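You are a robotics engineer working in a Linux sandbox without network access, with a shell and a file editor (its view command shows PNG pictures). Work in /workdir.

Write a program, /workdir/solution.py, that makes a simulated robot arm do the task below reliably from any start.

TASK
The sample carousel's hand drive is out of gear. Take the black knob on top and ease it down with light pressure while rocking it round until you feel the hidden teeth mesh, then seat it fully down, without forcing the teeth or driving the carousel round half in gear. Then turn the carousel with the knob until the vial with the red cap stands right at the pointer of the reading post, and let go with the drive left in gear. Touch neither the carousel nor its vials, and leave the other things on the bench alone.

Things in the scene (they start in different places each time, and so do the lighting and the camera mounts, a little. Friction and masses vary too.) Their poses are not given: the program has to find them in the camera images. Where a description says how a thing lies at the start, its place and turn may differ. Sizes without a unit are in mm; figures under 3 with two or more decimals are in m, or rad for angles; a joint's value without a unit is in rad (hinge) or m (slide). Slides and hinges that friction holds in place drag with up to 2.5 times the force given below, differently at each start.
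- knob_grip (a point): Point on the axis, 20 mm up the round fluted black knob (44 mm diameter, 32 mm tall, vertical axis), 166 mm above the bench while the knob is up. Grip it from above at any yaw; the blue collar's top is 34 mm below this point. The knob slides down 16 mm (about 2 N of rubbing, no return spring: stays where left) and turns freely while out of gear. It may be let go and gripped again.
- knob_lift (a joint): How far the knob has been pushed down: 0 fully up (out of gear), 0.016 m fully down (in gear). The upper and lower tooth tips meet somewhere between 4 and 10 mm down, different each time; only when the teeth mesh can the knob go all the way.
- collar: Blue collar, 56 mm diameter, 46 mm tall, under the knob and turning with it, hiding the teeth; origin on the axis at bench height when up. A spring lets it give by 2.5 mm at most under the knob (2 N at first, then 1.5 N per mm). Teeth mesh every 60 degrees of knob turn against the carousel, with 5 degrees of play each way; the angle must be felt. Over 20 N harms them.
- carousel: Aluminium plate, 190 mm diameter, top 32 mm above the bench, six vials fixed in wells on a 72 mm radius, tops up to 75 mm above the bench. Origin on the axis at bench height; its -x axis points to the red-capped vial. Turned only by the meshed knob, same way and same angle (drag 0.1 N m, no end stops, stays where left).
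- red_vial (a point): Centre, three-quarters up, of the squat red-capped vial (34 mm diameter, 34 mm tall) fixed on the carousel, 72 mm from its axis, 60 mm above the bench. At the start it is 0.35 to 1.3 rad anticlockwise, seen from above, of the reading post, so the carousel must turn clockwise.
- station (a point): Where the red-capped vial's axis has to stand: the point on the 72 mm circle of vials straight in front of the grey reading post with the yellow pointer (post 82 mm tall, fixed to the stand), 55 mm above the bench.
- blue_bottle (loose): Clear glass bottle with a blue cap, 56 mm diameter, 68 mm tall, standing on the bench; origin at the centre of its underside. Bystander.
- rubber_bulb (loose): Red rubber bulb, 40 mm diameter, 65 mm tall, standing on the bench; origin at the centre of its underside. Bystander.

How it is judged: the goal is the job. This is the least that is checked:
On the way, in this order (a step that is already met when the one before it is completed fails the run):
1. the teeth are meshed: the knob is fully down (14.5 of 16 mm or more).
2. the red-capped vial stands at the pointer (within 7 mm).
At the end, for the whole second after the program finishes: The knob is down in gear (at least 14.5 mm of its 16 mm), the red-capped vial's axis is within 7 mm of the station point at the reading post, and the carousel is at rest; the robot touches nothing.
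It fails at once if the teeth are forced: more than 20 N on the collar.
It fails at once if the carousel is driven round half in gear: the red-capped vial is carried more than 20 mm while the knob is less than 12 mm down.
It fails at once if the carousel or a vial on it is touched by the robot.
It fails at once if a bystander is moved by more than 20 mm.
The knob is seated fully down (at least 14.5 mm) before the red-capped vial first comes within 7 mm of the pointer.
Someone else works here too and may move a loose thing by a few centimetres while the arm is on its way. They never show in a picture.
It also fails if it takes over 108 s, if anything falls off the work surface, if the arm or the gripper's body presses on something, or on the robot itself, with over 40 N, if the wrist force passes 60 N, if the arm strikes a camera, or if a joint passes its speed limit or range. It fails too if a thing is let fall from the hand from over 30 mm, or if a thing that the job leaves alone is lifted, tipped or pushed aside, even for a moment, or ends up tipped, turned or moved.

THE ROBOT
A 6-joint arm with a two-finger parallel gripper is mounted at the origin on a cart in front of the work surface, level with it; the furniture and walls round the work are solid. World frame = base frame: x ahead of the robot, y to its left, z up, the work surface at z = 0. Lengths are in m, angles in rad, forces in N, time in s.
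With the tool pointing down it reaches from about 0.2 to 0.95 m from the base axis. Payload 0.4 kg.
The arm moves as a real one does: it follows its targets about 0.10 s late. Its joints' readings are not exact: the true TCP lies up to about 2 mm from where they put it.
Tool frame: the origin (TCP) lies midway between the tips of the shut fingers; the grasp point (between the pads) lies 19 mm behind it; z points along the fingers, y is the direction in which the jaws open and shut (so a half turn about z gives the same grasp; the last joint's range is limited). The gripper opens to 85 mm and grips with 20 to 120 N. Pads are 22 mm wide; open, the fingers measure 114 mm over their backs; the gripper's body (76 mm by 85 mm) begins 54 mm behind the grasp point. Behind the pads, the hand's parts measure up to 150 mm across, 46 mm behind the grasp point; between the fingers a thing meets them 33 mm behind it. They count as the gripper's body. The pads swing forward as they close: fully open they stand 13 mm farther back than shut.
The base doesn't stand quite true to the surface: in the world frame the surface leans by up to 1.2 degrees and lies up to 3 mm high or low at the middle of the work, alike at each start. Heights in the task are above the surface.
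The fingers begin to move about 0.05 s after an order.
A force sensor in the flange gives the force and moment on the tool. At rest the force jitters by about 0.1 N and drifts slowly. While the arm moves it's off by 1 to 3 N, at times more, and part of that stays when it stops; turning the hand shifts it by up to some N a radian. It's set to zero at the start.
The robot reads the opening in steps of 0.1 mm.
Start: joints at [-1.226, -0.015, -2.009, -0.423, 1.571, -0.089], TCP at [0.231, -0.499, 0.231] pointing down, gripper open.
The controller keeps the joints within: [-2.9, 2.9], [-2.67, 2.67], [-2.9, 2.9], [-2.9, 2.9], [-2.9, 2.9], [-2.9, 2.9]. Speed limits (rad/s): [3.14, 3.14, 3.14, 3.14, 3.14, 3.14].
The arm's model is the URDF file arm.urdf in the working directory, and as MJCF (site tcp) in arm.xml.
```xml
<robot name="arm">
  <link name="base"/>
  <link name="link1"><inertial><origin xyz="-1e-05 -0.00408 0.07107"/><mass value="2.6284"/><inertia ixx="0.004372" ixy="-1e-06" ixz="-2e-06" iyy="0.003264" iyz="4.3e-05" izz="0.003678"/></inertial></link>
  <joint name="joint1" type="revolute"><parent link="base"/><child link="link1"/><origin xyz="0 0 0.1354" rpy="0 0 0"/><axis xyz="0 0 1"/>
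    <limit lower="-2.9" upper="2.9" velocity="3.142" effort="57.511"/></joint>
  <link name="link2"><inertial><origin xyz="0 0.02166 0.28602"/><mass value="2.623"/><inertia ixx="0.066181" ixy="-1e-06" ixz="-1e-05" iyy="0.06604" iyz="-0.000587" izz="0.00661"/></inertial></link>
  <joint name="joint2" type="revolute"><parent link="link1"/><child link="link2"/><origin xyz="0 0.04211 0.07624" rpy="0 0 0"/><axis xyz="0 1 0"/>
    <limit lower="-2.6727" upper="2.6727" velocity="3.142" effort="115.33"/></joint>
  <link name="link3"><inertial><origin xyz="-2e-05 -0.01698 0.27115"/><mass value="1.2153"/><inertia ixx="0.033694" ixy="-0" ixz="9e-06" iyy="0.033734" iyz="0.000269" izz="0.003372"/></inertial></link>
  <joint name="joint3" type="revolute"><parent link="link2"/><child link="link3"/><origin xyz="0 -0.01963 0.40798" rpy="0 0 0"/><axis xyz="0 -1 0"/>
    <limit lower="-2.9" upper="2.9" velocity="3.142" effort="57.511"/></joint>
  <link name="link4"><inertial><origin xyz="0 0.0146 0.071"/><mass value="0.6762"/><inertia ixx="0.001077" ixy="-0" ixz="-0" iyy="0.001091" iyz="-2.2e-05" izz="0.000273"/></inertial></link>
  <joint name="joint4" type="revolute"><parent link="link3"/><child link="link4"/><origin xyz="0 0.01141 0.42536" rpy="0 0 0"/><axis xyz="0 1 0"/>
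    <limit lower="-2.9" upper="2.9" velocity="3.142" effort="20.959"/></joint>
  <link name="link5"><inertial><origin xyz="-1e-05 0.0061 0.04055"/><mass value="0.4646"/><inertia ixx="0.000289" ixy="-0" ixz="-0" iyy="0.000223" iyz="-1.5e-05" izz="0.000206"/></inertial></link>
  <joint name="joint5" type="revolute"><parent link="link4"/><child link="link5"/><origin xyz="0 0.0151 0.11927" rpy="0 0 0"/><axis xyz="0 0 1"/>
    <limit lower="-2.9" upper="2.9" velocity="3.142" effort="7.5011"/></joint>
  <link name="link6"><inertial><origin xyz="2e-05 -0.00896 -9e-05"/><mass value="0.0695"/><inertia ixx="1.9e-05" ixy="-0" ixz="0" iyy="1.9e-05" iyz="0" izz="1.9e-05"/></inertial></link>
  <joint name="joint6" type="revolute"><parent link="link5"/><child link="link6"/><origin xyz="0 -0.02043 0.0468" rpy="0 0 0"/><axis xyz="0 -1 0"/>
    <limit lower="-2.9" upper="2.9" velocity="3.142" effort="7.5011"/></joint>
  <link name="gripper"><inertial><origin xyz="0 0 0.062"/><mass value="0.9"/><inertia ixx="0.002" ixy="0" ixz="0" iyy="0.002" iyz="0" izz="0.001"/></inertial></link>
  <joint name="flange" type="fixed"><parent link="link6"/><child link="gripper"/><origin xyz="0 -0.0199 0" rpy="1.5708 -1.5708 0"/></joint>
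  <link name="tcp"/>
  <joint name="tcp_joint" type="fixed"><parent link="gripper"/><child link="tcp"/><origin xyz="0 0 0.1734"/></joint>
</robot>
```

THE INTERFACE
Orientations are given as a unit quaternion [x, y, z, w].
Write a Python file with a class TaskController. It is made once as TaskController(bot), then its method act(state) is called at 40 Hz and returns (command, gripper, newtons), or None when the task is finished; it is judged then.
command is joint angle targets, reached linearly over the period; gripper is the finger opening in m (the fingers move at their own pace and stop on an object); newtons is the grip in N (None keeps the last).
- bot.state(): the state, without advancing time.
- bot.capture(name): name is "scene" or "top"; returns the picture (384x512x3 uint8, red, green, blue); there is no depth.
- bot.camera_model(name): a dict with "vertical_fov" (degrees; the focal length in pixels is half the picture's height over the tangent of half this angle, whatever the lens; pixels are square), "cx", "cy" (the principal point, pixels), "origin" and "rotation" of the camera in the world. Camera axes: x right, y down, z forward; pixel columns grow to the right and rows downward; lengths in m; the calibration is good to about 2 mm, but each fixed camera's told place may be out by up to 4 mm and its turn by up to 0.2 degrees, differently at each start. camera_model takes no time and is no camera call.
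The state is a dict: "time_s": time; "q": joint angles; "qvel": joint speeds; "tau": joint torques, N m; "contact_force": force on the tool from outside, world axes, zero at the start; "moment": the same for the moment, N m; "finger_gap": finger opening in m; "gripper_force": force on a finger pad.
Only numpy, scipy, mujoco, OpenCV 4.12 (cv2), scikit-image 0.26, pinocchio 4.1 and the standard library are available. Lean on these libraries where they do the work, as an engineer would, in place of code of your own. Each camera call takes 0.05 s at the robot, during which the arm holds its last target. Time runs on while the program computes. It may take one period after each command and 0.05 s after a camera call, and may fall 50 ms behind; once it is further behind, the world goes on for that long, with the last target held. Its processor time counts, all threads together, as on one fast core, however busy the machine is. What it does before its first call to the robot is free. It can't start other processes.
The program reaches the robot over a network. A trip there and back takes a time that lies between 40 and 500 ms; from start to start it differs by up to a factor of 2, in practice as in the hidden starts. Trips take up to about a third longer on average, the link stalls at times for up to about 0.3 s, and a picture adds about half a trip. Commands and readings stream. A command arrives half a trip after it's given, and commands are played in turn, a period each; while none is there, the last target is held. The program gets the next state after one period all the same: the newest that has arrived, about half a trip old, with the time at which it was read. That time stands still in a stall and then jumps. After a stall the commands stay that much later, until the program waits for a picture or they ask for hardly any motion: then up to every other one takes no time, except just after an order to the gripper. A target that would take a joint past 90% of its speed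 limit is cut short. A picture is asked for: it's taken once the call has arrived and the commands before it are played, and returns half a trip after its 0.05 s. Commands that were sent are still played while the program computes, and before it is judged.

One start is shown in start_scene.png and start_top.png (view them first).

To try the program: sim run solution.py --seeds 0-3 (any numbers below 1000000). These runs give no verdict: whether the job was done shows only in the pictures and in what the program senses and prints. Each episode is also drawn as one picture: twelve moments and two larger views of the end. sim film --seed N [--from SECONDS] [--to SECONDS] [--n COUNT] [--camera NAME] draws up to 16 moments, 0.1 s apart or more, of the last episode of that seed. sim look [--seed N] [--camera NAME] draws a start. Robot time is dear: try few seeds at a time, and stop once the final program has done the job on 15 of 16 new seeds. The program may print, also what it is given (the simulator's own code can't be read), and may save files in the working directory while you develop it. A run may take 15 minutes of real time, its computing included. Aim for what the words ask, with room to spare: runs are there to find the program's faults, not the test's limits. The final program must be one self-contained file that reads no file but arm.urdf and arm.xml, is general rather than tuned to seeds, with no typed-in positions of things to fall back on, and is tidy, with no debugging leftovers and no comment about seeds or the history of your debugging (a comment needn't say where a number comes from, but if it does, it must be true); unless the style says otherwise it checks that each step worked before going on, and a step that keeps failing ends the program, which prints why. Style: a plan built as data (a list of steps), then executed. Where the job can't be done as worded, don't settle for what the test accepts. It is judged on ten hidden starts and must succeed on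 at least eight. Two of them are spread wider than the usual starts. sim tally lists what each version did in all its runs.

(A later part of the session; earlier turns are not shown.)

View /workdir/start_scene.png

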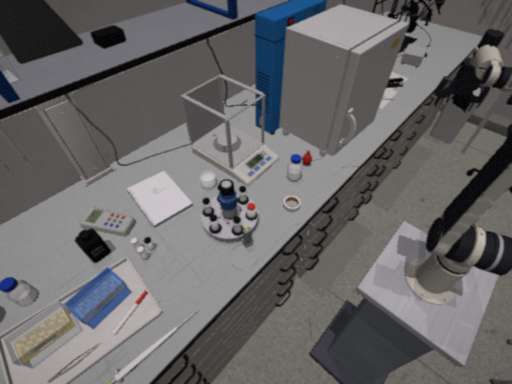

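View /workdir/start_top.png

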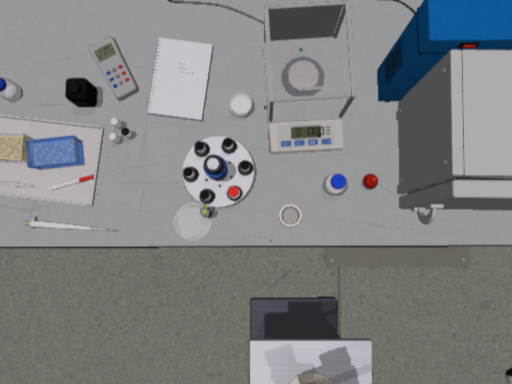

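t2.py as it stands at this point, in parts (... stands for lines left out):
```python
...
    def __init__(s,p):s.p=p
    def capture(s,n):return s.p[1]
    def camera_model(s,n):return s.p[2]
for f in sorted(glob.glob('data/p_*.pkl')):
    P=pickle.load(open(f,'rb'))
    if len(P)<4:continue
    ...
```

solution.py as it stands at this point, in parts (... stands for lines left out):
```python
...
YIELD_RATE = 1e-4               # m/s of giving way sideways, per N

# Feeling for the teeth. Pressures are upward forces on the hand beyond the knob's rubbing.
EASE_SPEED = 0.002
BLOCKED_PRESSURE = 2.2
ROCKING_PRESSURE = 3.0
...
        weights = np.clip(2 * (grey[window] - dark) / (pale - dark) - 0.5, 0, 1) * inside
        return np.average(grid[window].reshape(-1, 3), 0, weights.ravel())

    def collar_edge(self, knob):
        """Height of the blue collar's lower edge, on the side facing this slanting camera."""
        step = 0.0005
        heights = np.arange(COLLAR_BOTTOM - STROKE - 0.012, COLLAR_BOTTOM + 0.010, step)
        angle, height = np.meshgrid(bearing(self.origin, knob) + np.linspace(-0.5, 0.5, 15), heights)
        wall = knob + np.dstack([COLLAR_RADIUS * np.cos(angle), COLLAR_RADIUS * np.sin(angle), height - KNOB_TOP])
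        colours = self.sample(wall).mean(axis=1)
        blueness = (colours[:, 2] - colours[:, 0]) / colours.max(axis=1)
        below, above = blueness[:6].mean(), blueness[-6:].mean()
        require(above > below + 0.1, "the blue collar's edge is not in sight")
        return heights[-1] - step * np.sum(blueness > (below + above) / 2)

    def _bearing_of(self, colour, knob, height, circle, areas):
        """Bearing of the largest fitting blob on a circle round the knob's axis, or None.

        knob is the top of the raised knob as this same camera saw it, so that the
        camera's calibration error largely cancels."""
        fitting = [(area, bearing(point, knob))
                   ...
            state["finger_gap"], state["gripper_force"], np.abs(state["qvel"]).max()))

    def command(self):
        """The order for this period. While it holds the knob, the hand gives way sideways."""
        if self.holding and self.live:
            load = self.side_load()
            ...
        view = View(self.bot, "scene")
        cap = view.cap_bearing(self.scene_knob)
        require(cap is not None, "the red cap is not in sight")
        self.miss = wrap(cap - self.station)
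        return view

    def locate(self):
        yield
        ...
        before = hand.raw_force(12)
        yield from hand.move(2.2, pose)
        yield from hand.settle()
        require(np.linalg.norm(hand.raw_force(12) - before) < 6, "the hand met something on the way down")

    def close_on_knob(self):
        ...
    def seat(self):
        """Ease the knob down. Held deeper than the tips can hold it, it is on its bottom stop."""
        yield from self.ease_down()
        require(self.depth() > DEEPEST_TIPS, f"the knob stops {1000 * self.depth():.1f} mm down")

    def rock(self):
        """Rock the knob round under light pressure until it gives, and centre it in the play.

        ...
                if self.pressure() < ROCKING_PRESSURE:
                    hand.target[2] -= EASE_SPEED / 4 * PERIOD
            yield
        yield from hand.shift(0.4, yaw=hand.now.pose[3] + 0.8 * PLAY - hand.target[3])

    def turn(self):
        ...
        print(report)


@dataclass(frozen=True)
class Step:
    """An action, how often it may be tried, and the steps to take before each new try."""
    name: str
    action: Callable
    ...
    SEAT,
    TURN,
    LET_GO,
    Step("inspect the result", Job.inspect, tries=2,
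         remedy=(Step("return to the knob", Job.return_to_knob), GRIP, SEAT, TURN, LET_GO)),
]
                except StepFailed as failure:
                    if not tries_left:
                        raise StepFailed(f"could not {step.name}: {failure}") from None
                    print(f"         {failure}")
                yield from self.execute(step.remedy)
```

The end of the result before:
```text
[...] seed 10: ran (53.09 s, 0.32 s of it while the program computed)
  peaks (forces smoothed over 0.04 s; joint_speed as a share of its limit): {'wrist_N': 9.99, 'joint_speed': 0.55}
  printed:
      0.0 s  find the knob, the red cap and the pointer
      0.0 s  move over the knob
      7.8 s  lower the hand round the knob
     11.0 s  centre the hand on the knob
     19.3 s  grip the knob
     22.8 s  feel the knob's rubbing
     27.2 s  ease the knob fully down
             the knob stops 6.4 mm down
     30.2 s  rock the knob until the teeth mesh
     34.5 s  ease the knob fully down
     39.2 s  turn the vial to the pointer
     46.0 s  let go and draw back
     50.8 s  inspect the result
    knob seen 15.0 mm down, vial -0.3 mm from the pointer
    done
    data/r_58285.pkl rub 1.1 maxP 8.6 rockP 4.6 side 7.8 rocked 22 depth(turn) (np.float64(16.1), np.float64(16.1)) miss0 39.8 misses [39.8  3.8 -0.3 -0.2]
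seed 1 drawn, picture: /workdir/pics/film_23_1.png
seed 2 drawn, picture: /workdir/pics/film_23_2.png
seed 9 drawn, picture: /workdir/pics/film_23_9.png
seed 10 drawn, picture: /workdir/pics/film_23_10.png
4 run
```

```bash
cd /workdir; python - <<'E'
v=open('s_vision.py').read()
def cut(s,a,b,new=''):
    i=s.index(a);j=s.index(b,i);return s[:i]+new+s[j:]
v=cut(v,"    def collar_edge","    def _bearing_of(",'''    def collar_edge(self, knob):
        """Height of the blue collar's lower edge, on the side facing this slanting camera."""
        reach = 0.014
        angle, offset = np.meshgrid(bearing(self.origin, knob) + np.linspace(-0.5, 0.5, 15),
                                    np.linspace(-reach, reach, 141))
        wall = knob + np.dstack([COLLAR_RADIUS * np.cos(angle), COLLAR_RADIUS * np.sin(angle), offset - KNOB_TOP])
        edge = COLLAR_BOTTOM - STROKE / 2
        for _ in range(3):
            colours = self.sample(wall + [0, 0, edge]).mean(axis=1)
            blueness = colours[:, 2] - colours[:, 0]
            below, above = blueness[:10].mean(), blueness[-10:].mean()
            require(above > below + 5, "the blue collar's edge is not in sight")
            edge += reach * (1 - 2 * np.mean(blueness > (below + above) / 2))
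        return edge

''')
open('s_vision.py','w').write(v)
E
cat s_head.py s_vision.py s_rest.py > solution.py; cat solution.py devtail.py > dev.py; sed -i "s/    print(f,/    print(f,round(S.collar_edge(k),4),/" t2.py; python t2.py; python pl.py data/r_61774.pkl p0.png 9 50
```

View /workdir/p0.png

View /workdir/pics/film_23_10.png

```text
data/p_52377.pkl 0.091 depth 15.3  cap scene-top 0.9 pointer 1.0  end 0.4 0.4
data/p_52697.pkl 0.0884 depth 15.1  cap scene-top 0.6 pointer 0.5  end 0.1 0.1
data/p_54494.pkl 0.0898 depth 15.5  cap scene-top 0.8 pointer 0.8  end 0.7 0.7
data/p_54702.pkl 0.0896 depth 15.7  cap scene-top 1.0 pointer 0.8  end 0.5 -0.0
data/p_58135.pkl 0.0892 depth 15.5  cap scene-top 0.1 pointer 0.0  end -0.2 -0.2
data/p_58285.pkl 0.0886 depth 15.7  cap scene-top 0.6 pointer 0.2  end -0.2 -0.1
data/p_58403.pkl 0.0888 depth 15.5  cap scene-top 0.6 pointer 0.1  end 0.1 0.0
data/p_58998.pkl 0.0888 depth 15.3  cap scene-top 0.6 pointer 0.6  end 0.8 0.9
data/p_59941.pkl 0.089 depth 15.1  cap scene-top 0.5 pointer 0.3  end 0.8 1.5
data/p_61774.pkl 0.0906 depth 15.9  cap scene-top 0.6 pointer 0.2  end 0.1 0.1
data/p_62127.pkl 0.087 depth 15.5  cap scene-top -0.5 pointer -0.3  end -0.4 -0.4
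```

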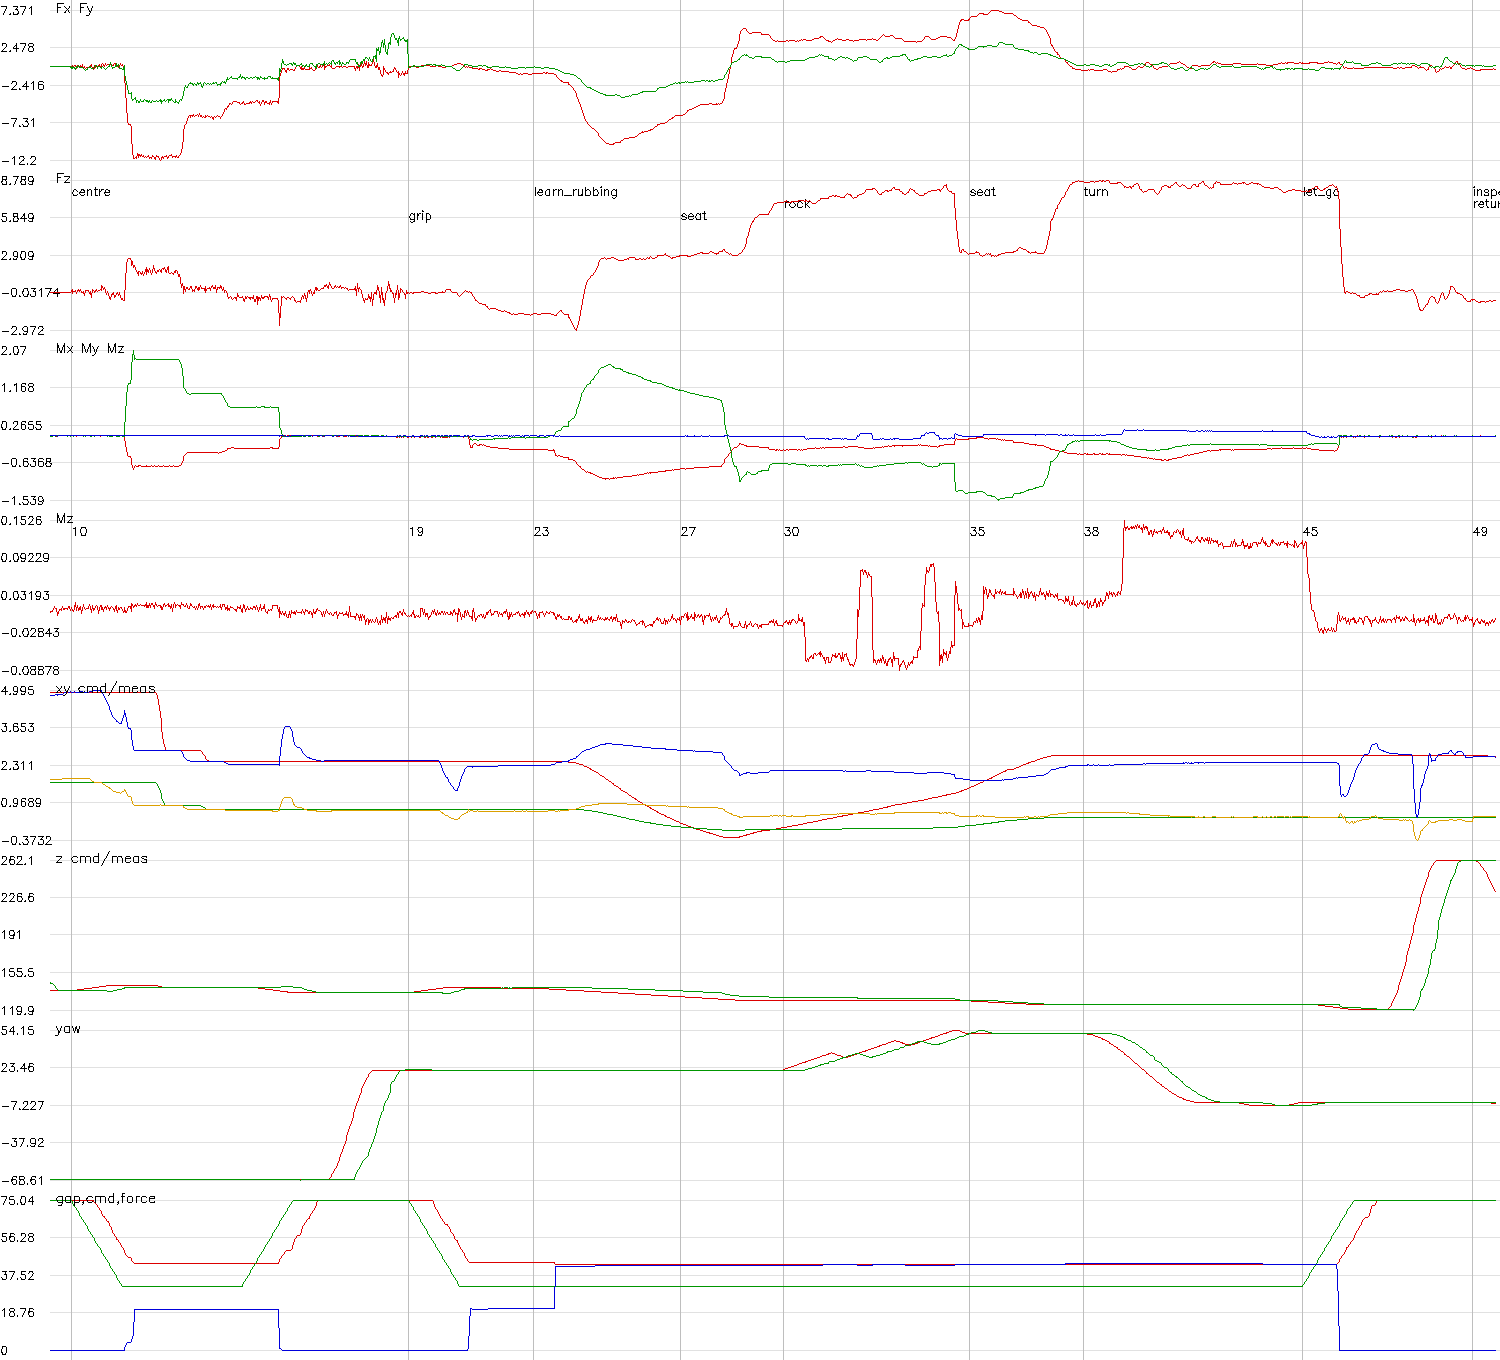

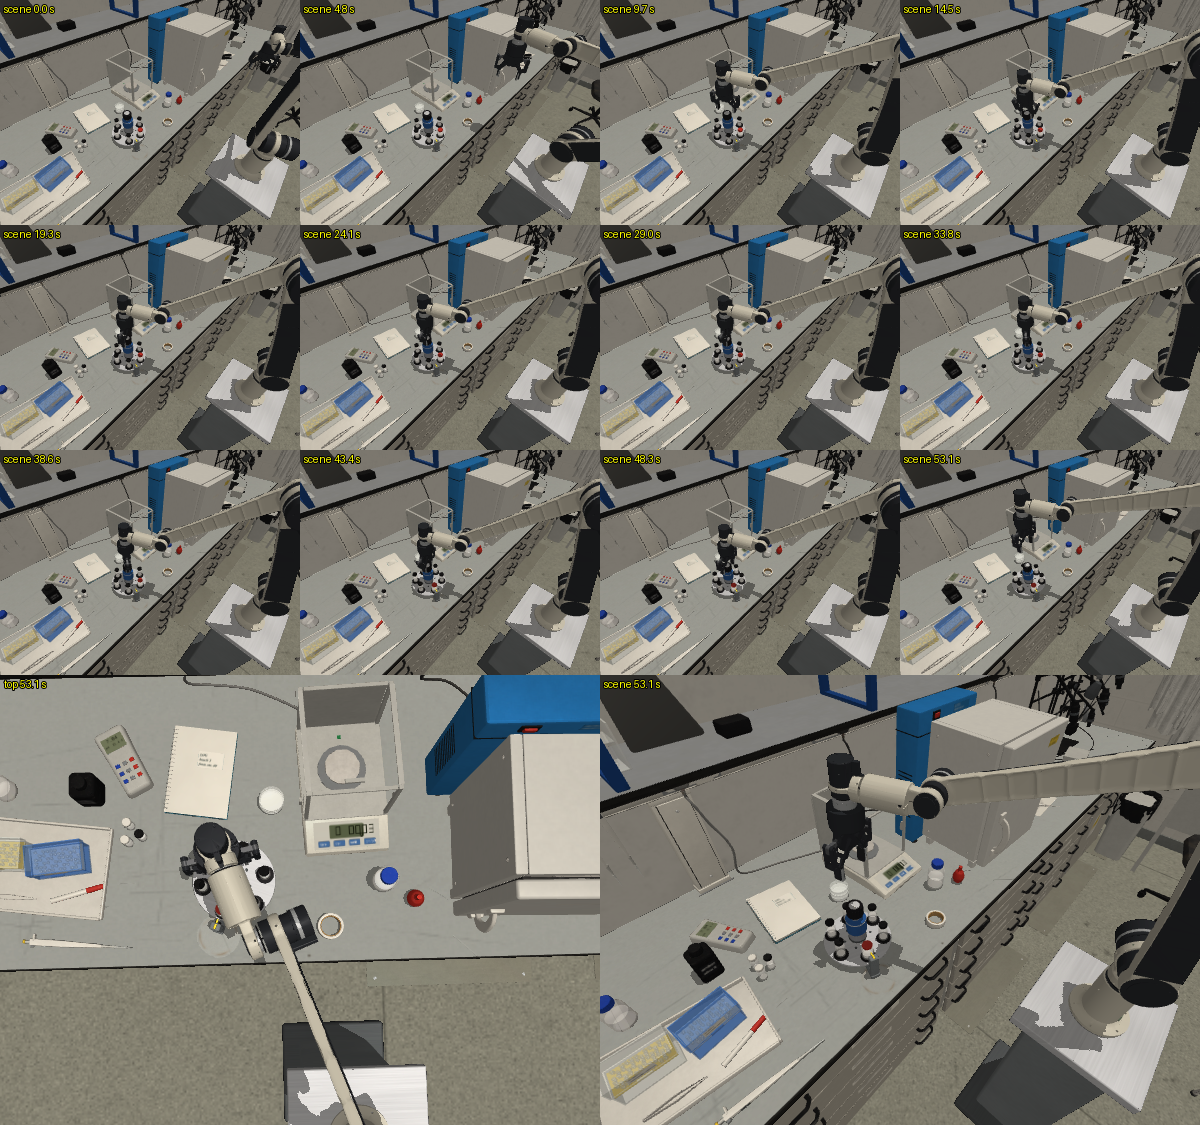

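```bash
cd /workdir; python - <<'E'
h=open('s_head.py').read();r=open('s_rest.py').read()
def sub(s,a,b):
    assert s.count(a)==1,a
    return s.replace(a,b)
h=sub(h,"EASE_SPEED = 0.002","EASE_SPEED = 0.0016")
r=r.replace(".holding",".giving_way")
r=sub(r,"While it holds the knob, the hand gives way sideways.","On the knob, the hand can give way to sideways load.")
r=sub(r,"        count = 0\n","        count = 0\n        hand.giving_way = False     # giving way would also change the pressure\n")
r=sub(r,"        yield from hand.shift(0.4, yaw=hand.now","        hand.giving_way = True\n        yield from hand.shift(0.4, yaw=hand.now")
r=sub(r,"before) < 6,","before) < 8,")
r=sub(r,'''f"the knob stops {1000 * self.depth():.1f} mm down")
''','''f"the knob stops {1000 * self.depth():.1f} mm down")
        note(f"seated {1000 * self.depth():.1f} mm down")
''')
r=sub(r,'''        self.miss = wrap(cap - self.station)
''','''        self.miss = wrap(cap - self.station)
        note(f"vial seen {1000 * CAP_CIRCLE * self.miss:+.1f} mm from the pointer")
''')
i=r.index("        report =");j=r.index("\n\n@dataclass")
r=r[:i]+'''        note(f"knob seen {1000 * depth:.1f} mm down")
        require(depth > SEATED, "the knob is not fully down")
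        require(abs(self.miss) < ACCEPTED_MISS, "the vial is not at the pointer")
'''+r[j:]
r=sub(r,'print(f"         {failure}")','note(failure)')
r=sub(r,'''        hand.giving_way = True
        yield from hand.shift(0.4, yaw=hand.now''','''        hand.giving_way = True
        note(f"it gave after {np.degrees(self.rocked):.0f} degrees")
        yield from hand.shift(0.4, yaw=hand.now''')
r=sub(r,'Step("inspect the result"','Step("confirm the result"')
h=sub(h,"def wrap(",'''def note(text):
    print(f"         {text}")


def wrap(''')
open('s_head.py','w').write(h);open('s_rest.py','w').write(r)
E
cat s_head.py s_vision.py s_rest.py > solution.py; cat solution.py devtail.py > dev.py
cat > t4.py <<'E'
import pickle,glob
exec(open('solution.py').read())
rng=np.random.default_rng(0)
class B:
    def __init__(s,p,g):s.p=p;s.g=g
    def capture(s,n):return np.clip(s.p[1]*s.g+rng.normal(0,1.5,s.p[1].shape),0,255).astype(np.uint8)
    def camera_model(s,n):return s.p[2]
for f in sorted(glob.glob('data/p_*.pkl')):
    P=pickle.load(open(f,'rb'))
    if len(P)<4:continue
    R=[];bad=[]
    for g in [np.ones(3)]+[a*np.array(t) for a in(.55,1,1.4) for t in([1.12,1,.85],[.88,1,1.12],[1,1.08,1])]:
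      try:
        T,S,E=[View(B(p,g),'') for p in (P[0],P[1],P[-1])]
        k0,c,p=T.carousel();k=S.knob_top(k0,.022)
        R.append([*k0[:2]*1e3,*k[:2]*1e3,*np.degrees([c%6.283,p%6.283,E.cap_bearing(k)%6.283]),1e3*(S.collar_edge(k)-E.collar_edge(k))])
      except Exception as e:bad.append((g.round(2),repr(e)[:50]))
    R=np.array(R);print(f,R[0,4:].round(1),abs(R-R[0]).max(0).round(1),bad)
E
python t4.py; cat solution.py
```

```text
data/p_52377.pkl [256.5 216.8 217.2  15.3] [0.1 0.  0.  0.  0.1 0.  0.8 0.6] []
data/p_52697.pkl [210.3 161.9 161.9  14.5] [0.  0.  0.1 0.2 0.2 0.1 0.3 1. ] []
data/p_54494.pkl [275.9 212.5 213.2  15.9] [0.  0.  0.2 0.2 0.3 0.1 0.7 0.6] []
data/p_54702.pkl [255.  198.4 198.4  15.9] [0.  0.  0.1 0.2 0.2 0.1 1.3 0.6] []
data/p_58135.pkl [245.2 179.2 179.   15.5] [0.  0.  0.1 0.1 0.1 0.1 0.3 0.6] []
data/p_58285.pkl [199.7 159.9 159.9  16.1] [0.  0.  0.1 0.1 0.1 0.1 0.8 0.8] []
data/p_58403.pkl [202.1 151.7 151.8  15.7] [0.  0.  0.2 0.1 0.2 0.1 0.3 0.6] []
data/p_58998.pkl [194.7 163.6 164.5  14.9] [0.  0.  0.5 0.1 0.2 0.1 0.1 0.8] []
data/p_59941.pkl [217.7 184.4 185.9  15.3] [0.  0.  0.  0.  0.1 0.1 0.2 0.4] []
data/p_61774.pkl [204.2 147.7 147.8  15.9] [0.  0.  0.1 0.  0.3 0.1 0.4 0.4] []
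data/p_62127.pkl [218.8 151.6 151.2  15.7] [0.  0.  0.4 0.2 0.1 0.1 0.4 0.8] []
"""Put the sample carousel's hand drive in gear and turn the red-capped vial to the pointer.

The cameras give the knob's place and the angles of the vial and the pointer. The rest is
felt: the jaws centre the hand on the knob, and the upward force against the measured
height tells rubbing, tooth tips, meshing and the bottom stop apart. The job is the list
PLAN at the end of this file; TaskController works through it.
"""
from collections import deque, namedtuple
from dataclasses import dataclass
from typing import Callable

import cv2
import mujoco
import numpy as np
from scipy.spatial.transform import Rotation
from skimage.measure import label, regionprops

PERIOD = 0.025
TIME_LIMIT = 102.0              # leaves time to let go
LINK_DELAY = 0.9                # allowance for a command's effect to show in the readings

# The carousel. Heights are above the bench, with the knob up.
KNOB_TOP = 0.178
KNOB_RADIUS = 0.022
DISC_RADIUS = 0.015             # the pale disc in the knob's top
COLLAR_HEIGHT, COLLAR_RADIUS, COLLAR_BOTTOM = 0.115, 0.028, 0.086
CAP_HEIGHT, CAP_CIRCLE, CAP_AREAS = 0.0815, 0.072, (2e-4, 1e-3)
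POINTER_HEIGHT, POINTER_CIRCLE, POINTER_AREAS = 0.079, 0.107, (2e-5, 4e-4)
STROKE = 0.016
SEATED = 0.0145
DEEPEST_TIPS = 0.0135           # tips meeting late, the collar's give and the hand's flex
PITCH = np.radians(60)
PLAY = np.radians(5)

# The hand.
SWING_RADIUS, SWING_HEIGHT = 0.36, 0.33
HOVER = 0.09                    # TCP above the knob's top
GRIP_DEPTH = 0.034              # TCP below the knob's top, jaws open
PAD_SWING = 13 / 85             # how far the pads come forward per unit of closing
OPEN, SHUT = 0.075, 0.032
LIGHT_GRIP, FIRM_GRIP = 20.0, 40.0
JAW_SPEED = 0.03
YIELD_RATE = 1e-4               # m/s of giving way sideways, per N

# Feeling for the teeth. Pressures are upward forces on the hand beyond the knob's rubbing.
EASE_SPEED = 0.0016
BLOCKED_PRESSURE = 2.2
ROCKING_PRESSURE = 3.0
FREE_PRESSURE = 1.3
MOST_PRESSURE = 14.0
ROCK_ON, ROCK_BACK, ROCK_SPEED = np.radians(14), np.radians(4), np.radians(10)

# Turning.
TURN_SPEED = np.radians(20)
AIM = np.radians(1.2)
ACCEPTED_MISS = np.radians(3)


class StepFailed(Exception):
    """A step did not have the effect it should."""


def require(condition, complaint):
    if not condition:
        raise StepFailed(complaint)


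def note(text):
    print(f"         {text}")


def wrap(angle):
    return (angle + np.pi) % (2 * np.pi) - np.pi


def bearing(point, axis):
    return np.arctan2(point[1] - axis[1], point[0] - axis[0])


class View:
    """One picture with its camera."""

    def __init__(self, bot, name):
        self.image = bot.capture(name).astype(np.float32)
        model = bot.camera_model(name)
        self.origin = np.asarray(model["origin"], float)
        self.rotation = Rotation.from_quat(model["rotation"]).as_matrix()
        self.focal = 0.5 * self.image.shape[0] / np.tan(np.radians(model["vertical_fov"]) / 2)
        self.centre = np.array([model["cx"], model["cy"]])

    def sample(self, grid):
        """The colours seen at a grid of points in the world."""
        local = (grid - self.origin) @ self.rotation
        pixels = self.centre + self.focal * local[..., :2] / local[..., 2:]
        return cv2.remap(self.image, pixels.astype(np.float32), None, cv2.INTER_LINEAR)

    def on_plane(self, pixel, z):
        """Where the ray through a pixel meets the level plane at height z."""
        ray = self.rotation @ np.append((pixel - self.centre) / self.focal, 1.0)
        return self.origin + ray * (z - self.origin[2]) / ray[2]

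    def blobs(self, colour, z):
        """Centre and area, on the plane at height z, of each blob of a colour."""
        red, green, blue = np.moveaxis(self.image, 2, 0)
        excess, least_share = {
            "red": (red - np.maximum(green, blue), 0.30),
            "yellow": (np.minimum(red, green) - blue, 0.25),
            "blue": (blue - np.maximum(red, green), 0.22),
        }[colour]
        mask = excess > np.maximum(least_share * self.image.max(axis=2), 15)
        if colour == "yellow":
            mask &= np.abs(red - green) < excess
        joined = cv2.dilate(mask.astype(np.uint8), np.ones((3, 3), np.uint8))
        found = []
        for region in regionprops(label(joined), np.clip(excess, 0, None)):
            weights = region.image_intensity[region.image]
            half = 0.5 * weights.max()
            # Capped weights keep a shadow across the blob from shifting its centre.
            pixel = np.average(region.coords[:, ::-1], 0, np.minimum(weights, half))
            point = self.on_plane(pixel, z)
            across, down = (self.on_plane(pixel + step, z) - point for step in np.eye(2))
            area = np.sum(weights > half) * np.linalg.norm(np.cross(across, down))
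            found.append((point, area))
        return found

    def knob_top(self, guess, reach):
        """Centre of the pale disc in the knob's black top near a guess, or None."""
        cell = 0.001
        half = round(KNOB_RADIUS / cell)
        span = half + round(reach / cell)
        dy, dx = np.mgrid[-span:span + 1, -span:span + 1] * cell
        grid = guess + np.dstack([dx, dy, np.zeros_like(dx)])
        grey = self.sample(grid).mean(axis=2)
        radius = np.hypot(*np.mgrid[-half:half + 1, -half:half + 1]) * cell
        template = np.clip((DISC_RADIUS - radius) / (3 * cell) + 0.5, 0, 1).astype(np.float32)
        inside = (radius < KNOB_RADIUS - 2 * cell).astype(np.float32)
        match = cv2.matchTemplate(grey, template, cv2.TM_CCOEFF_NORMED, mask=inside)
        match = np.nan_to_num(match, posinf=0)
        if match.max() < 0.7:
            return None
        row, col = np.unravel_index(match.argmax(), match.shape)
        window = np.s_[row:row + 2 * half + 1, col:col + 2 * half + 1]
        dark, pale = np.percentile(grey[window][inside > 0], [20, 80])
        weights = np.clip(2 * (grey[window] - dark) / (pale - dark) - 0.5, 0, 1) * inside
        return np.average(grid[window].reshape(-1, 3), 0, weights.ravel())

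    def collar_edge(self, knob):
        """Height of the blue collar's lower edge, on the side facing this slanting camera."""
        reach = 0.014
        angle, offset = np.meshgrid(bearing(self.origin, knob) + np.linspace(-0.5, 0.5, 15),
                                    np.linspace(-reach, reach, 141))
        wall = knob + np.dstack([COLLAR_RADIUS * np.cos(angle), COLLAR_RADIUS * np.sin(angle), offset - KNOB_TOP])
        edge = COLLAR_BOTTOM - STROKE / 2
        for _ in range(3):
            colours = self.sample(wall + [0, 0, edge]).mean(axis=1)
            blueness = colours[:, 2] - colours[:, 0]
            below, above = blueness[:10].mean(), blueness[-10:].mean()
            require(above > below + 5, "the blue collar's edge is not in sight")
            edge += reach * (1 - 2 * np.mean(blueness > (below + above) / 2))
        return edge

    def _bearing_of(self, colour, knob, height, circle, areas):
        """Bearing of the largest fitting blob on a circle round the knob's axis, or None.

        knob is the top of the raised knob as this same camera saw it, so that the
        camera's calibration error largely cancels."""
        fitting = [(area, bearing(point, knob))
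                   for point, area in self.blobs(colour, knob[2] - KNOB_TOP + height)
                   if areas[0] < area < areas[1]
                   and abs(np.linalg.norm((point - knob)[:2]) - circle) < 0.012]
        return max(fitting)[1] if fitting else None

    def cap_bearing(self, knob):
        return self._bearing_of("red", knob, CAP_HEIGHT, CAP_CIRCLE, CAP_AREAS)

    def pointer_bearing(self, knob):
        return self._bearing_of("yellow", knob, POINTER_HEIGHT, POINTER_CIRCLE, POINTER_AREAS)

    def carousel(self):
        """Knob top, cap bearing and pointer bearing, found from the blue collar; or None."""
        for collar, area in self.blobs("blue", COLLAR_HEIGHT):
            if 5e-5 < area < 4e-3:
                knob = self.knob_top(np.append(collar[:2], KNOB_TOP), 0.032)
                if knob is not None:
                    cap, pointer = self.cap_bearing(knob), self.pointer_bearing(knob)
                    if cap is not None and pointer is not None:
                        return knob, cap, pointer
        return None


def triangulate(*sights):
    """The point nearest to several lines, each given by two of its points."""
    matrix, vector = np.zeros((3, 3)), np.zeros(3)
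    for origin, point in sights:
        ray = (point - origin) / np.linalg.norm(point - origin)
        across = np.eye(3) - np.outer(ray, ray)
        matrix += across
        vector += across @ point
    return np.linalg.solve(matrix, vector)


Reading = namedtuple("Reading", "time pose force gap pad_force speed")


class Hand:
    """The tool, pointing down, at poses (x, y, z, yaw). Motions yield once per period."""

    def __init__(self, bot):
        self.model = mujoco.MjModel.from_xml_path("arm.xml")
        self.data = mujoco.MjData(self.model)
        self.site = self.model.site("tcp").id
        state = bot.state()
        self.joints = np.array(state["q"], float)
        self.target = self._pose(self.joints, 0.0)
        self.opening, self.grip = OPEN, LIGHT_GRIP
        self.readings = deque(maxlen=40)
        self.stale = 0
        self.free_air = deque(maxlen=2)
        self.giving_way = False
        self.sense(state)

    def _frame(self, joints):
        self.data.qpos[:] = joints
        mujoco.mj_kinematics(self.model, self.data)
        return self.data.site_xpos[self.site], self.data.site_xmat[self.site].reshape(3, 3)

    def _pose(self, joints, near_yaw):
        position, frame = self._frame(joints)
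        return np.append(position, near_yaw + wrap(np.arctan2(frame[1, 0], frame[0, 0]) - near_yaw))

    def sense(self, state):
        if self.readings and state["time_s"] <= self.now.time:
            self.stale += 1
            return
        self.stale = 0
        self.readings.append(Reading(
            state["time_s"], self._pose(state["q"], self.target[3]), np.array(state["contact_force"]),
            state["finger_gap"], state["gripper_force"], np.abs(state["qvel"]).max()))

    def command(self):
        """The order for this period. On the knob, the hand can give way to sideways load."""
        if self.giving_way and self.live:
            load = self.side_load()
            self.target[:2] += YIELD_RATE * PERIOD * (np.clip(load, -15, 15) - np.clip(load, -1, 1))
        cos, sin = np.cos(self.target[3]), np.sin(self.target[3])
        wanted = np.array([[cos, sin, 0], [sin, -cos, 0], [0, 0, -1]])
        jacobian = np.zeros((6, 6))
        for _ in range(3):
            position, frame = self._frame(self.joints)
            error = np.append(self.target[:3] - position, Rotation.from_matrix(wanted @ frame.T).as_rotvec())
            mujoco.mj_comPos(self.model, self.data)
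            mujoco.mj_jacSite(self.model, self.data, jacobian[:3], jacobian[3:], self.site)
            self.joints = self.joints + np.linalg.solve(jacobian, error)
        return self.joints, self.opening, self.grip

    @property
    def now(self):
        return self.readings[-1]

    @property
    def live(self):
        """False while the link stalls; motions that go by feel then pause."""
        return self.stale < 3

    def raw_force(self, count):
        return np.mean([reading.force for reading in list(self.readings)[-count:]], axis=0)

    def tare(self):
        """Note what the force sensor reads with nothing touched."""
        self.free_air.append((self.now.pose[3], self.raw_force(12)))

    def up_force(self):
        return self.raw_force(6)[2] - self.free_air[-1][1][2]

    def side_load(self):
        """Level force less the sensor's bias, which turns with the hand: needs tares at two yaws."""
        (turn_a, bias_a), (turn_b, bias_b) = ((np.exp(1j * yaw), complex(*force[:2]))
                                              for yaw, force in self.free_air)
        bias = bias_a + (bias_b - bias_a) * (np.exp(1j * self.now.pose[3]) - turn_a) / (turn_b - turn_a)
        return self.raw_force(6)[:2] - [bias.real, bias.imag]

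    @staticmethod
    def _shares(seconds):
        """The share of a smooth move that falls in each of its periods."""
        phase = np.linspace(0, 1, max(round(seconds / PERIOD), 1) + 1)
        return np.diff(phase ** 2 * (3 - 2 * phase))

    def shift(self, seconds, x=0.0, y=0.0, z=0.0, yaw=0.0):
        for share in self._shares(seconds):
            self.target += share * np.array([x, y, z, yaw])
            yield

    def move(self, seconds, pose):
        yield from self.shift(seconds, *(pose - self.target))

    def swing(self, seconds, angle, yaw):
        """Move on an arc round the arm's base."""
        for share in self._shares(seconds):
            self.target[:3] = Rotation.from_euler("z", share * angle).apply(self.target[:3])
            self.target[3] += share * yaw
            yield

    def jaws(self, opening):
        """Move the jaws, and the hand so that the pads keep their height and don't push the knob."""
        periods = round(abs(opening - self.opening) / JAW_SPEED / PERIOD) + 1
        for ordered in np.linspace(self.opening, opening, periods + 1):
            self.target[2] += PAD_SWING * (max(self.opening, 2 * KNOB_RADIUS) - max(ordered, 2 * KNOB_RADIUS))
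            self.opening = ordered
            yield

    def settle(self):
        """Hold until the readings show the last command carried out and the arm at rest."""
        caught_up = self.now.time + LINK_DELAY
        while self.now.time < caught_up or (self.now.speed > 0.02 and self.now.time < caught_up + 1):
            yield


class Job:
    """The steps of the job and what they have learnt. A step raises StepFailed if it did not work."""

    def __init__(self, bot):
        self.bot = bot
        self.hand = Hand(bot)
        self.knob = None            # top of the raised knob
        self.scene_knob = None      # the same, as the scene camera has it
        self.collar_up = None       # the collar's lower edge then, by the same camera
        self.station = None         # bearing of the pointer from the axis
        self.miss = None            # how far the vial stands anticlockwise of the pointer
        self.top_z = None           # TCP height with the held knob fully up
        self.rubbing = None         # upward force while the knob slides down freely
        self.rocked = 0.0           # how far round the teeth have been searched for
        self.release_pose = None

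    def depth(self):
        return self.top_z - self.hand.now.pose[2]

    def pressure(self):
        pressure = self.hand.up_force() - self.rubbing
        require(pressure < MOST_PRESSURE, f"the knob resists with {pressure:.0f} N")
        return pressure

    def look_at_vial(self):
        view = View(self.bot, "scene")
        cap = view.cap_bearing(self.scene_knob)
        require(cap is not None, "the red cap is not in sight")
        self.miss = wrap(cap - self.station)
        note(f"vial seen {1000 * CAP_CIRCLE * self.miss:+.1f} mm from the pointer")
        return view

    def locate(self):
        yield
        top, scene = View(self.bot, "top"), View(self.bot, "scene")
        found = top.carousel()
        require(found is not None, "the top camera shows no knob with a red cap and a pointer")
        knob, cap, pointer = found
        self.scene_knob = scene.knob_top(knob, 0.022)
        require(self.scene_knob is not None, "the scene camera does not confirm the knob")
        self.knob = triangulate((top.origin, knob), (scene.origin, self.scene_knob))
        self.knob[2] = (self.knob[2] + KNOB_TOP) / 2
        self.collar_up = scene.collar_edge(self.scene_knob)
        second = scene.pointer_bearing(self.scene_knob)
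        agreed = second is not None and abs(wrap(second - pointer)) < ACCEPTED_MISS
        self.station = pointer + wrap(second - pointer) / 2 if agreed else pointer
        self.miss = wrap(cap - pointer)

    def travel(self):
        """Draw in and swing round short of the bench, then reach out over the knob."""
        hand = self.hand
        start, end = bearing(hand.target, (0, 0)), bearing(self.knob, (0, 0))
        yaw = end - np.pi / 2
        yield from hand.move(1.5, [SWING_RADIUS * np.cos(start), SWING_RADIUS * np.sin(start),
                                   SWING_HEIGHT, hand.target[3]])
        yield from hand.swing(2.2, end - start, yaw - hand.target[3])
        yield from hand.move(1.8, [*self.knob[:2], self.knob[2] + HOVER, yaw])
        yield from hand.settle()
        require(np.linalg.norm((hand.now.pose - hand.target)[:3]) < 0.005, "the arm did not get there")

    def lower(self, pose=None):
        """Bring the open jaws down round the knob."""
        hand = self.hand
        if pose is None:
            pose = [*self.knob[:2], self.knob[2] - GRIP_DEPTH, hand.target[3]]
        before = hand.raw_force(12)
        yield from hand.move(2.2, pose)
        yield from hand.settle()
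        require(np.linalg.norm(hand.raw_force(12) - before) < 8, "the hand met something on the way down")

    def close_on_knob(self):
        """Shut the jaws, and move the target to where they draw the hand."""
        hand = self.hand
        yield from hand.jaws(SHUT)
        yield from hand.settle()
        jaw_axis = np.array([np.sin(hand.target[3]), -np.cos(hand.target[3])])
        for _ in range(3):
            deflection = (hand.now.pose - hand.target)[:3]
            drawn = deflection[:2] @ jaw_axis
            # A target above the hand would have the servos tug ever harder at the knob's top stop.
            sag = min(deflection[2], 0.0)
            if abs(drawn) < 0.0004 and sag > -0.0002:
                break
            yield from hand.shift(0.3, *(drawn * jaw_axis), z=sag)
            yield from hand.settle()
        require(abs(hand.now.gap - 2 * KNOB_RADIUS) < 0.004 and hand.now.pad_force > LIGHT_GRIP / 2,
                f"the jaws stopped at {1000 * hand.now.gap:.0f} mm, not on the knob")

    def open_jaws(self):
        hand = self.hand
        hand.giving_way = False
        hand.grip = LIGHT_GRIP
        yield from hand.jaws(OPEN)
        yield from hand.settle()
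        require(hand.now.gap > OPEN - 0.005, "the jaws did not open")

    def centre(self):
        """Centre on the knob in one direction and turn the jaws to the other."""
        self.hand.tare()
        yield from self.close_on_knob()
        yield from self.open_jaws()
        yield from self.hand.shift(1.4, yaw=np.pi / 2)
        yield from self.hand.settle()
        self.hand.tare()

    def grip(self):
        yield from self.close_on_knob()
        self.hand.grip = FIRM_GRIP
        self.hand.giving_way = True

    def learn_rubbing(self):
        """Measure the knob's rubbing early in its stroke, where no teeth can touch."""
        hand = self.hand
        self.top_z = hand.now.pose[2]
        forces = []
        while self.depth() < 0.0028:
            require(hand.up_force() < MOST_PRESSURE and hand.target[2] > self.top_z - 1.5 * STROKE,
                    "the knob does not slide down")
            if self.depth() > 0.001:
                forces.append(hand.up_force())
            hand.target[2] -= hand.live * EASE_SPEED * PERIOD
            yield
        self.rubbing = np.median(forces + [hand.up_force()])

    def ease_down(self):
        """Push the knob down until something holds it: the tooth tips or its bottom stop."""
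        hand = self.hand
        for _ in range(5):
            while self.pressure() < BLOCKED_PRESSURE:
                require(self.depth() < STROKE + 0.004, "the jaws slip on the knob")
                speed = EASE_SPEED if self.depth() < SEATED else EASE_SPEED / 2
                hand.target[2] -= hand.live * speed * PERIOD
                yield
            yield from hand.settle()
            if self.pressure() > BLOCKED_PRESSURE:
                return
        raise StepFailed("the knob keeps catching and giving way")

    def seat(self):
        """Ease the knob down. Held deeper than the tips can hold it, it is on its bottom stop."""
        yield from self.ease_down()
        require(self.depth() > DEEPEST_TIPS, f"the knob stops {1000 * self.depth():.1f} mm down")
        note(f"seated {1000 * self.depth():.1f} mm down")

    def rock(self):
        """Rock the knob round under light pressure until it gives, and centre it in the play.

        It works anticlockwise, so that any nudge takes the vial away from the pointer."""
        hand = self.hand
        blocked_at = self.depth()
        require(blocked_at < DEEPEST_TIPS, "the knob is past the tooth tips")
        step = ROCK_SPEED * PERIOD
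        cycle = [step] * round(ROCK_ON / step) + [-step] * round(ROCK_BACK / step)
        count = 0
        hand.giving_way = False     # giving way would also change the pressure
        while self.pressure() > FREE_PRESSURE and self.depth() < blocked_at + 0.0015:
            require(self.rocked < 2 * PITCH, "the teeth did not mesh in two pitches")
            if hand.live:
                turn = cycle[count % len(cycle)]
                count += 1
                self.rocked += turn
                hand.target[3] += turn
                if self.pressure() < ROCKING_PRESSURE:
                    hand.target[2] -= EASE_SPEED / 4 * PERIOD
            yield
        hand.giving_way = True
        note(f"it gave after {np.degrees(self.rocked):.0f} degrees")
        yield from hand.shift(0.4, yaw=hand.now.pose[3] + 0.8 * PLAY - hand.target[3])

    def turn(self):
        """Turn the vial to the pointer. The play makes the first turn fall short; pictures give the rest."""
        hand = self.hand
        direction = -np.sign(self.miss)
        for _ in range(6):
            angle = -self.miss
            if np.sign(angle) != direction:
                direction = -direction
                angle += direction * 1.6 * PLAY
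            yield from hand.shift(0.5 + abs(angle) / TURN_SPEED, yaw=angle)
            yield from hand.settle()
            require(self.depth() > DEEPEST_TIPS, "the knob rose out of gear")
            self.look_at_vial()
            if abs(self.miss) < AIM:
                yield from hand.shift(0.5, yaw=-direction * PLAY / 2)
                return
        raise StepFailed(f"the vial stays {np.degrees(self.miss):.1f} degrees from the pointer")

    def let_go(self):
        hand = self.hand
        deflection = hand.now.pose - hand.target
        yield from self.open_jaws()
        self.release_pose = hand.target + deflection
        yield from hand.shift(1.5, z=self.knob[2] + HOVER - hand.target[2])
        yield from hand.settle()

    def return_to_knob(self):
        yield from self.lower(self.release_pose)

    def inspect(self):
        """With the hand clear, see that the knob is still down and the vial at the pointer."""
        yield
        view = self.look_at_vial()
        depth = self.collar_up - view.collar_edge(self.scene_knob)
        note(f"knob seen {1000 * depth:.1f} mm down")
        require(depth > SEATED, "the knob is not fully down")
        require(abs(self.miss) < ACCEPTED_MISS, "the vial is not at the pointer")


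@dataclass(frozen=True)
class Step:
    """An action, how often it may be tried, and the steps to take before each new try."""
    name: str
    action: Callable
    tries: int = 1
    remedy: tuple = ()


OPEN_JAWS = Step("open the jaws", Job.open_jaws)
GRIP = Step("grip the knob", Job.grip, tries=2, remedy=(OPEN_JAWS,))
SEAT = Step("ease the knob fully down", Job.seat, tries=8,
            remedy=(Step("rock the knob until the teeth mesh", Job.rock),))
TURN = Step("turn the vial to the pointer", Job.turn)
LET_GO = Step("let go and draw back", Job.let_go)

PLAN = [
    Step("find the knob, the red cap and the pointer", Job.locate, tries=3),
    Step("move over the knob", Job.travel),
    Step("lower the hand round the knob", Job.lower),
    Step("centre the hand on the knob", Job.centre, tries=2, remedy=(OPEN_JAWS,)),
    GRIP,
    Step("feel the knob's rubbing", Job.learn_rubbing),
    SEAT,
    TURN,
    LET_GO,
    Step("confirm the result", Job.inspect, tries=2,
         remedy=(Step("return to the knob", Job.return_to_knob), GRIP, SEAT, TURN, LET_GO)),
]


class TaskController:
    def __init__(self, bot):
        self.job = Job(bot)
        self.script = self.run()

    def act(self, state):
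        self.job.hand.sense(state)
        try:
            next(self.script)
        except StopIteration:
            return None
        return self.job.hand.command()

    def run(self):
        hand = self.job.hand
        try:
            for _ in self.execute(PLAN):
                require(hand.now.time < TIME_LIMIT, "out of time")
                yield
            print("done")
        except StepFailed as failure:
            print(f"stopped: {failure}")
            hand.giving_way = False
            if hand.opening < OPEN:
                yield from hand.move(0.5, hand.now.pose)
                yield from hand.jaws(OPEN)

    def execute(self, steps):
        for step in steps:
            for tries_left in reversed(range(step.tries)):
                print(f"{self.job.hand.now.time:5.1f} s  {step.name}")
                try:
                    yield from step.action(self.job)
                    break
                except StepFailed as failure:
                    if not tries_left:
                        raise StepFailed(f"could not {step.name}: {failure}") from None
                    note(failure)
                yield from self.execute(step.remedy)
```

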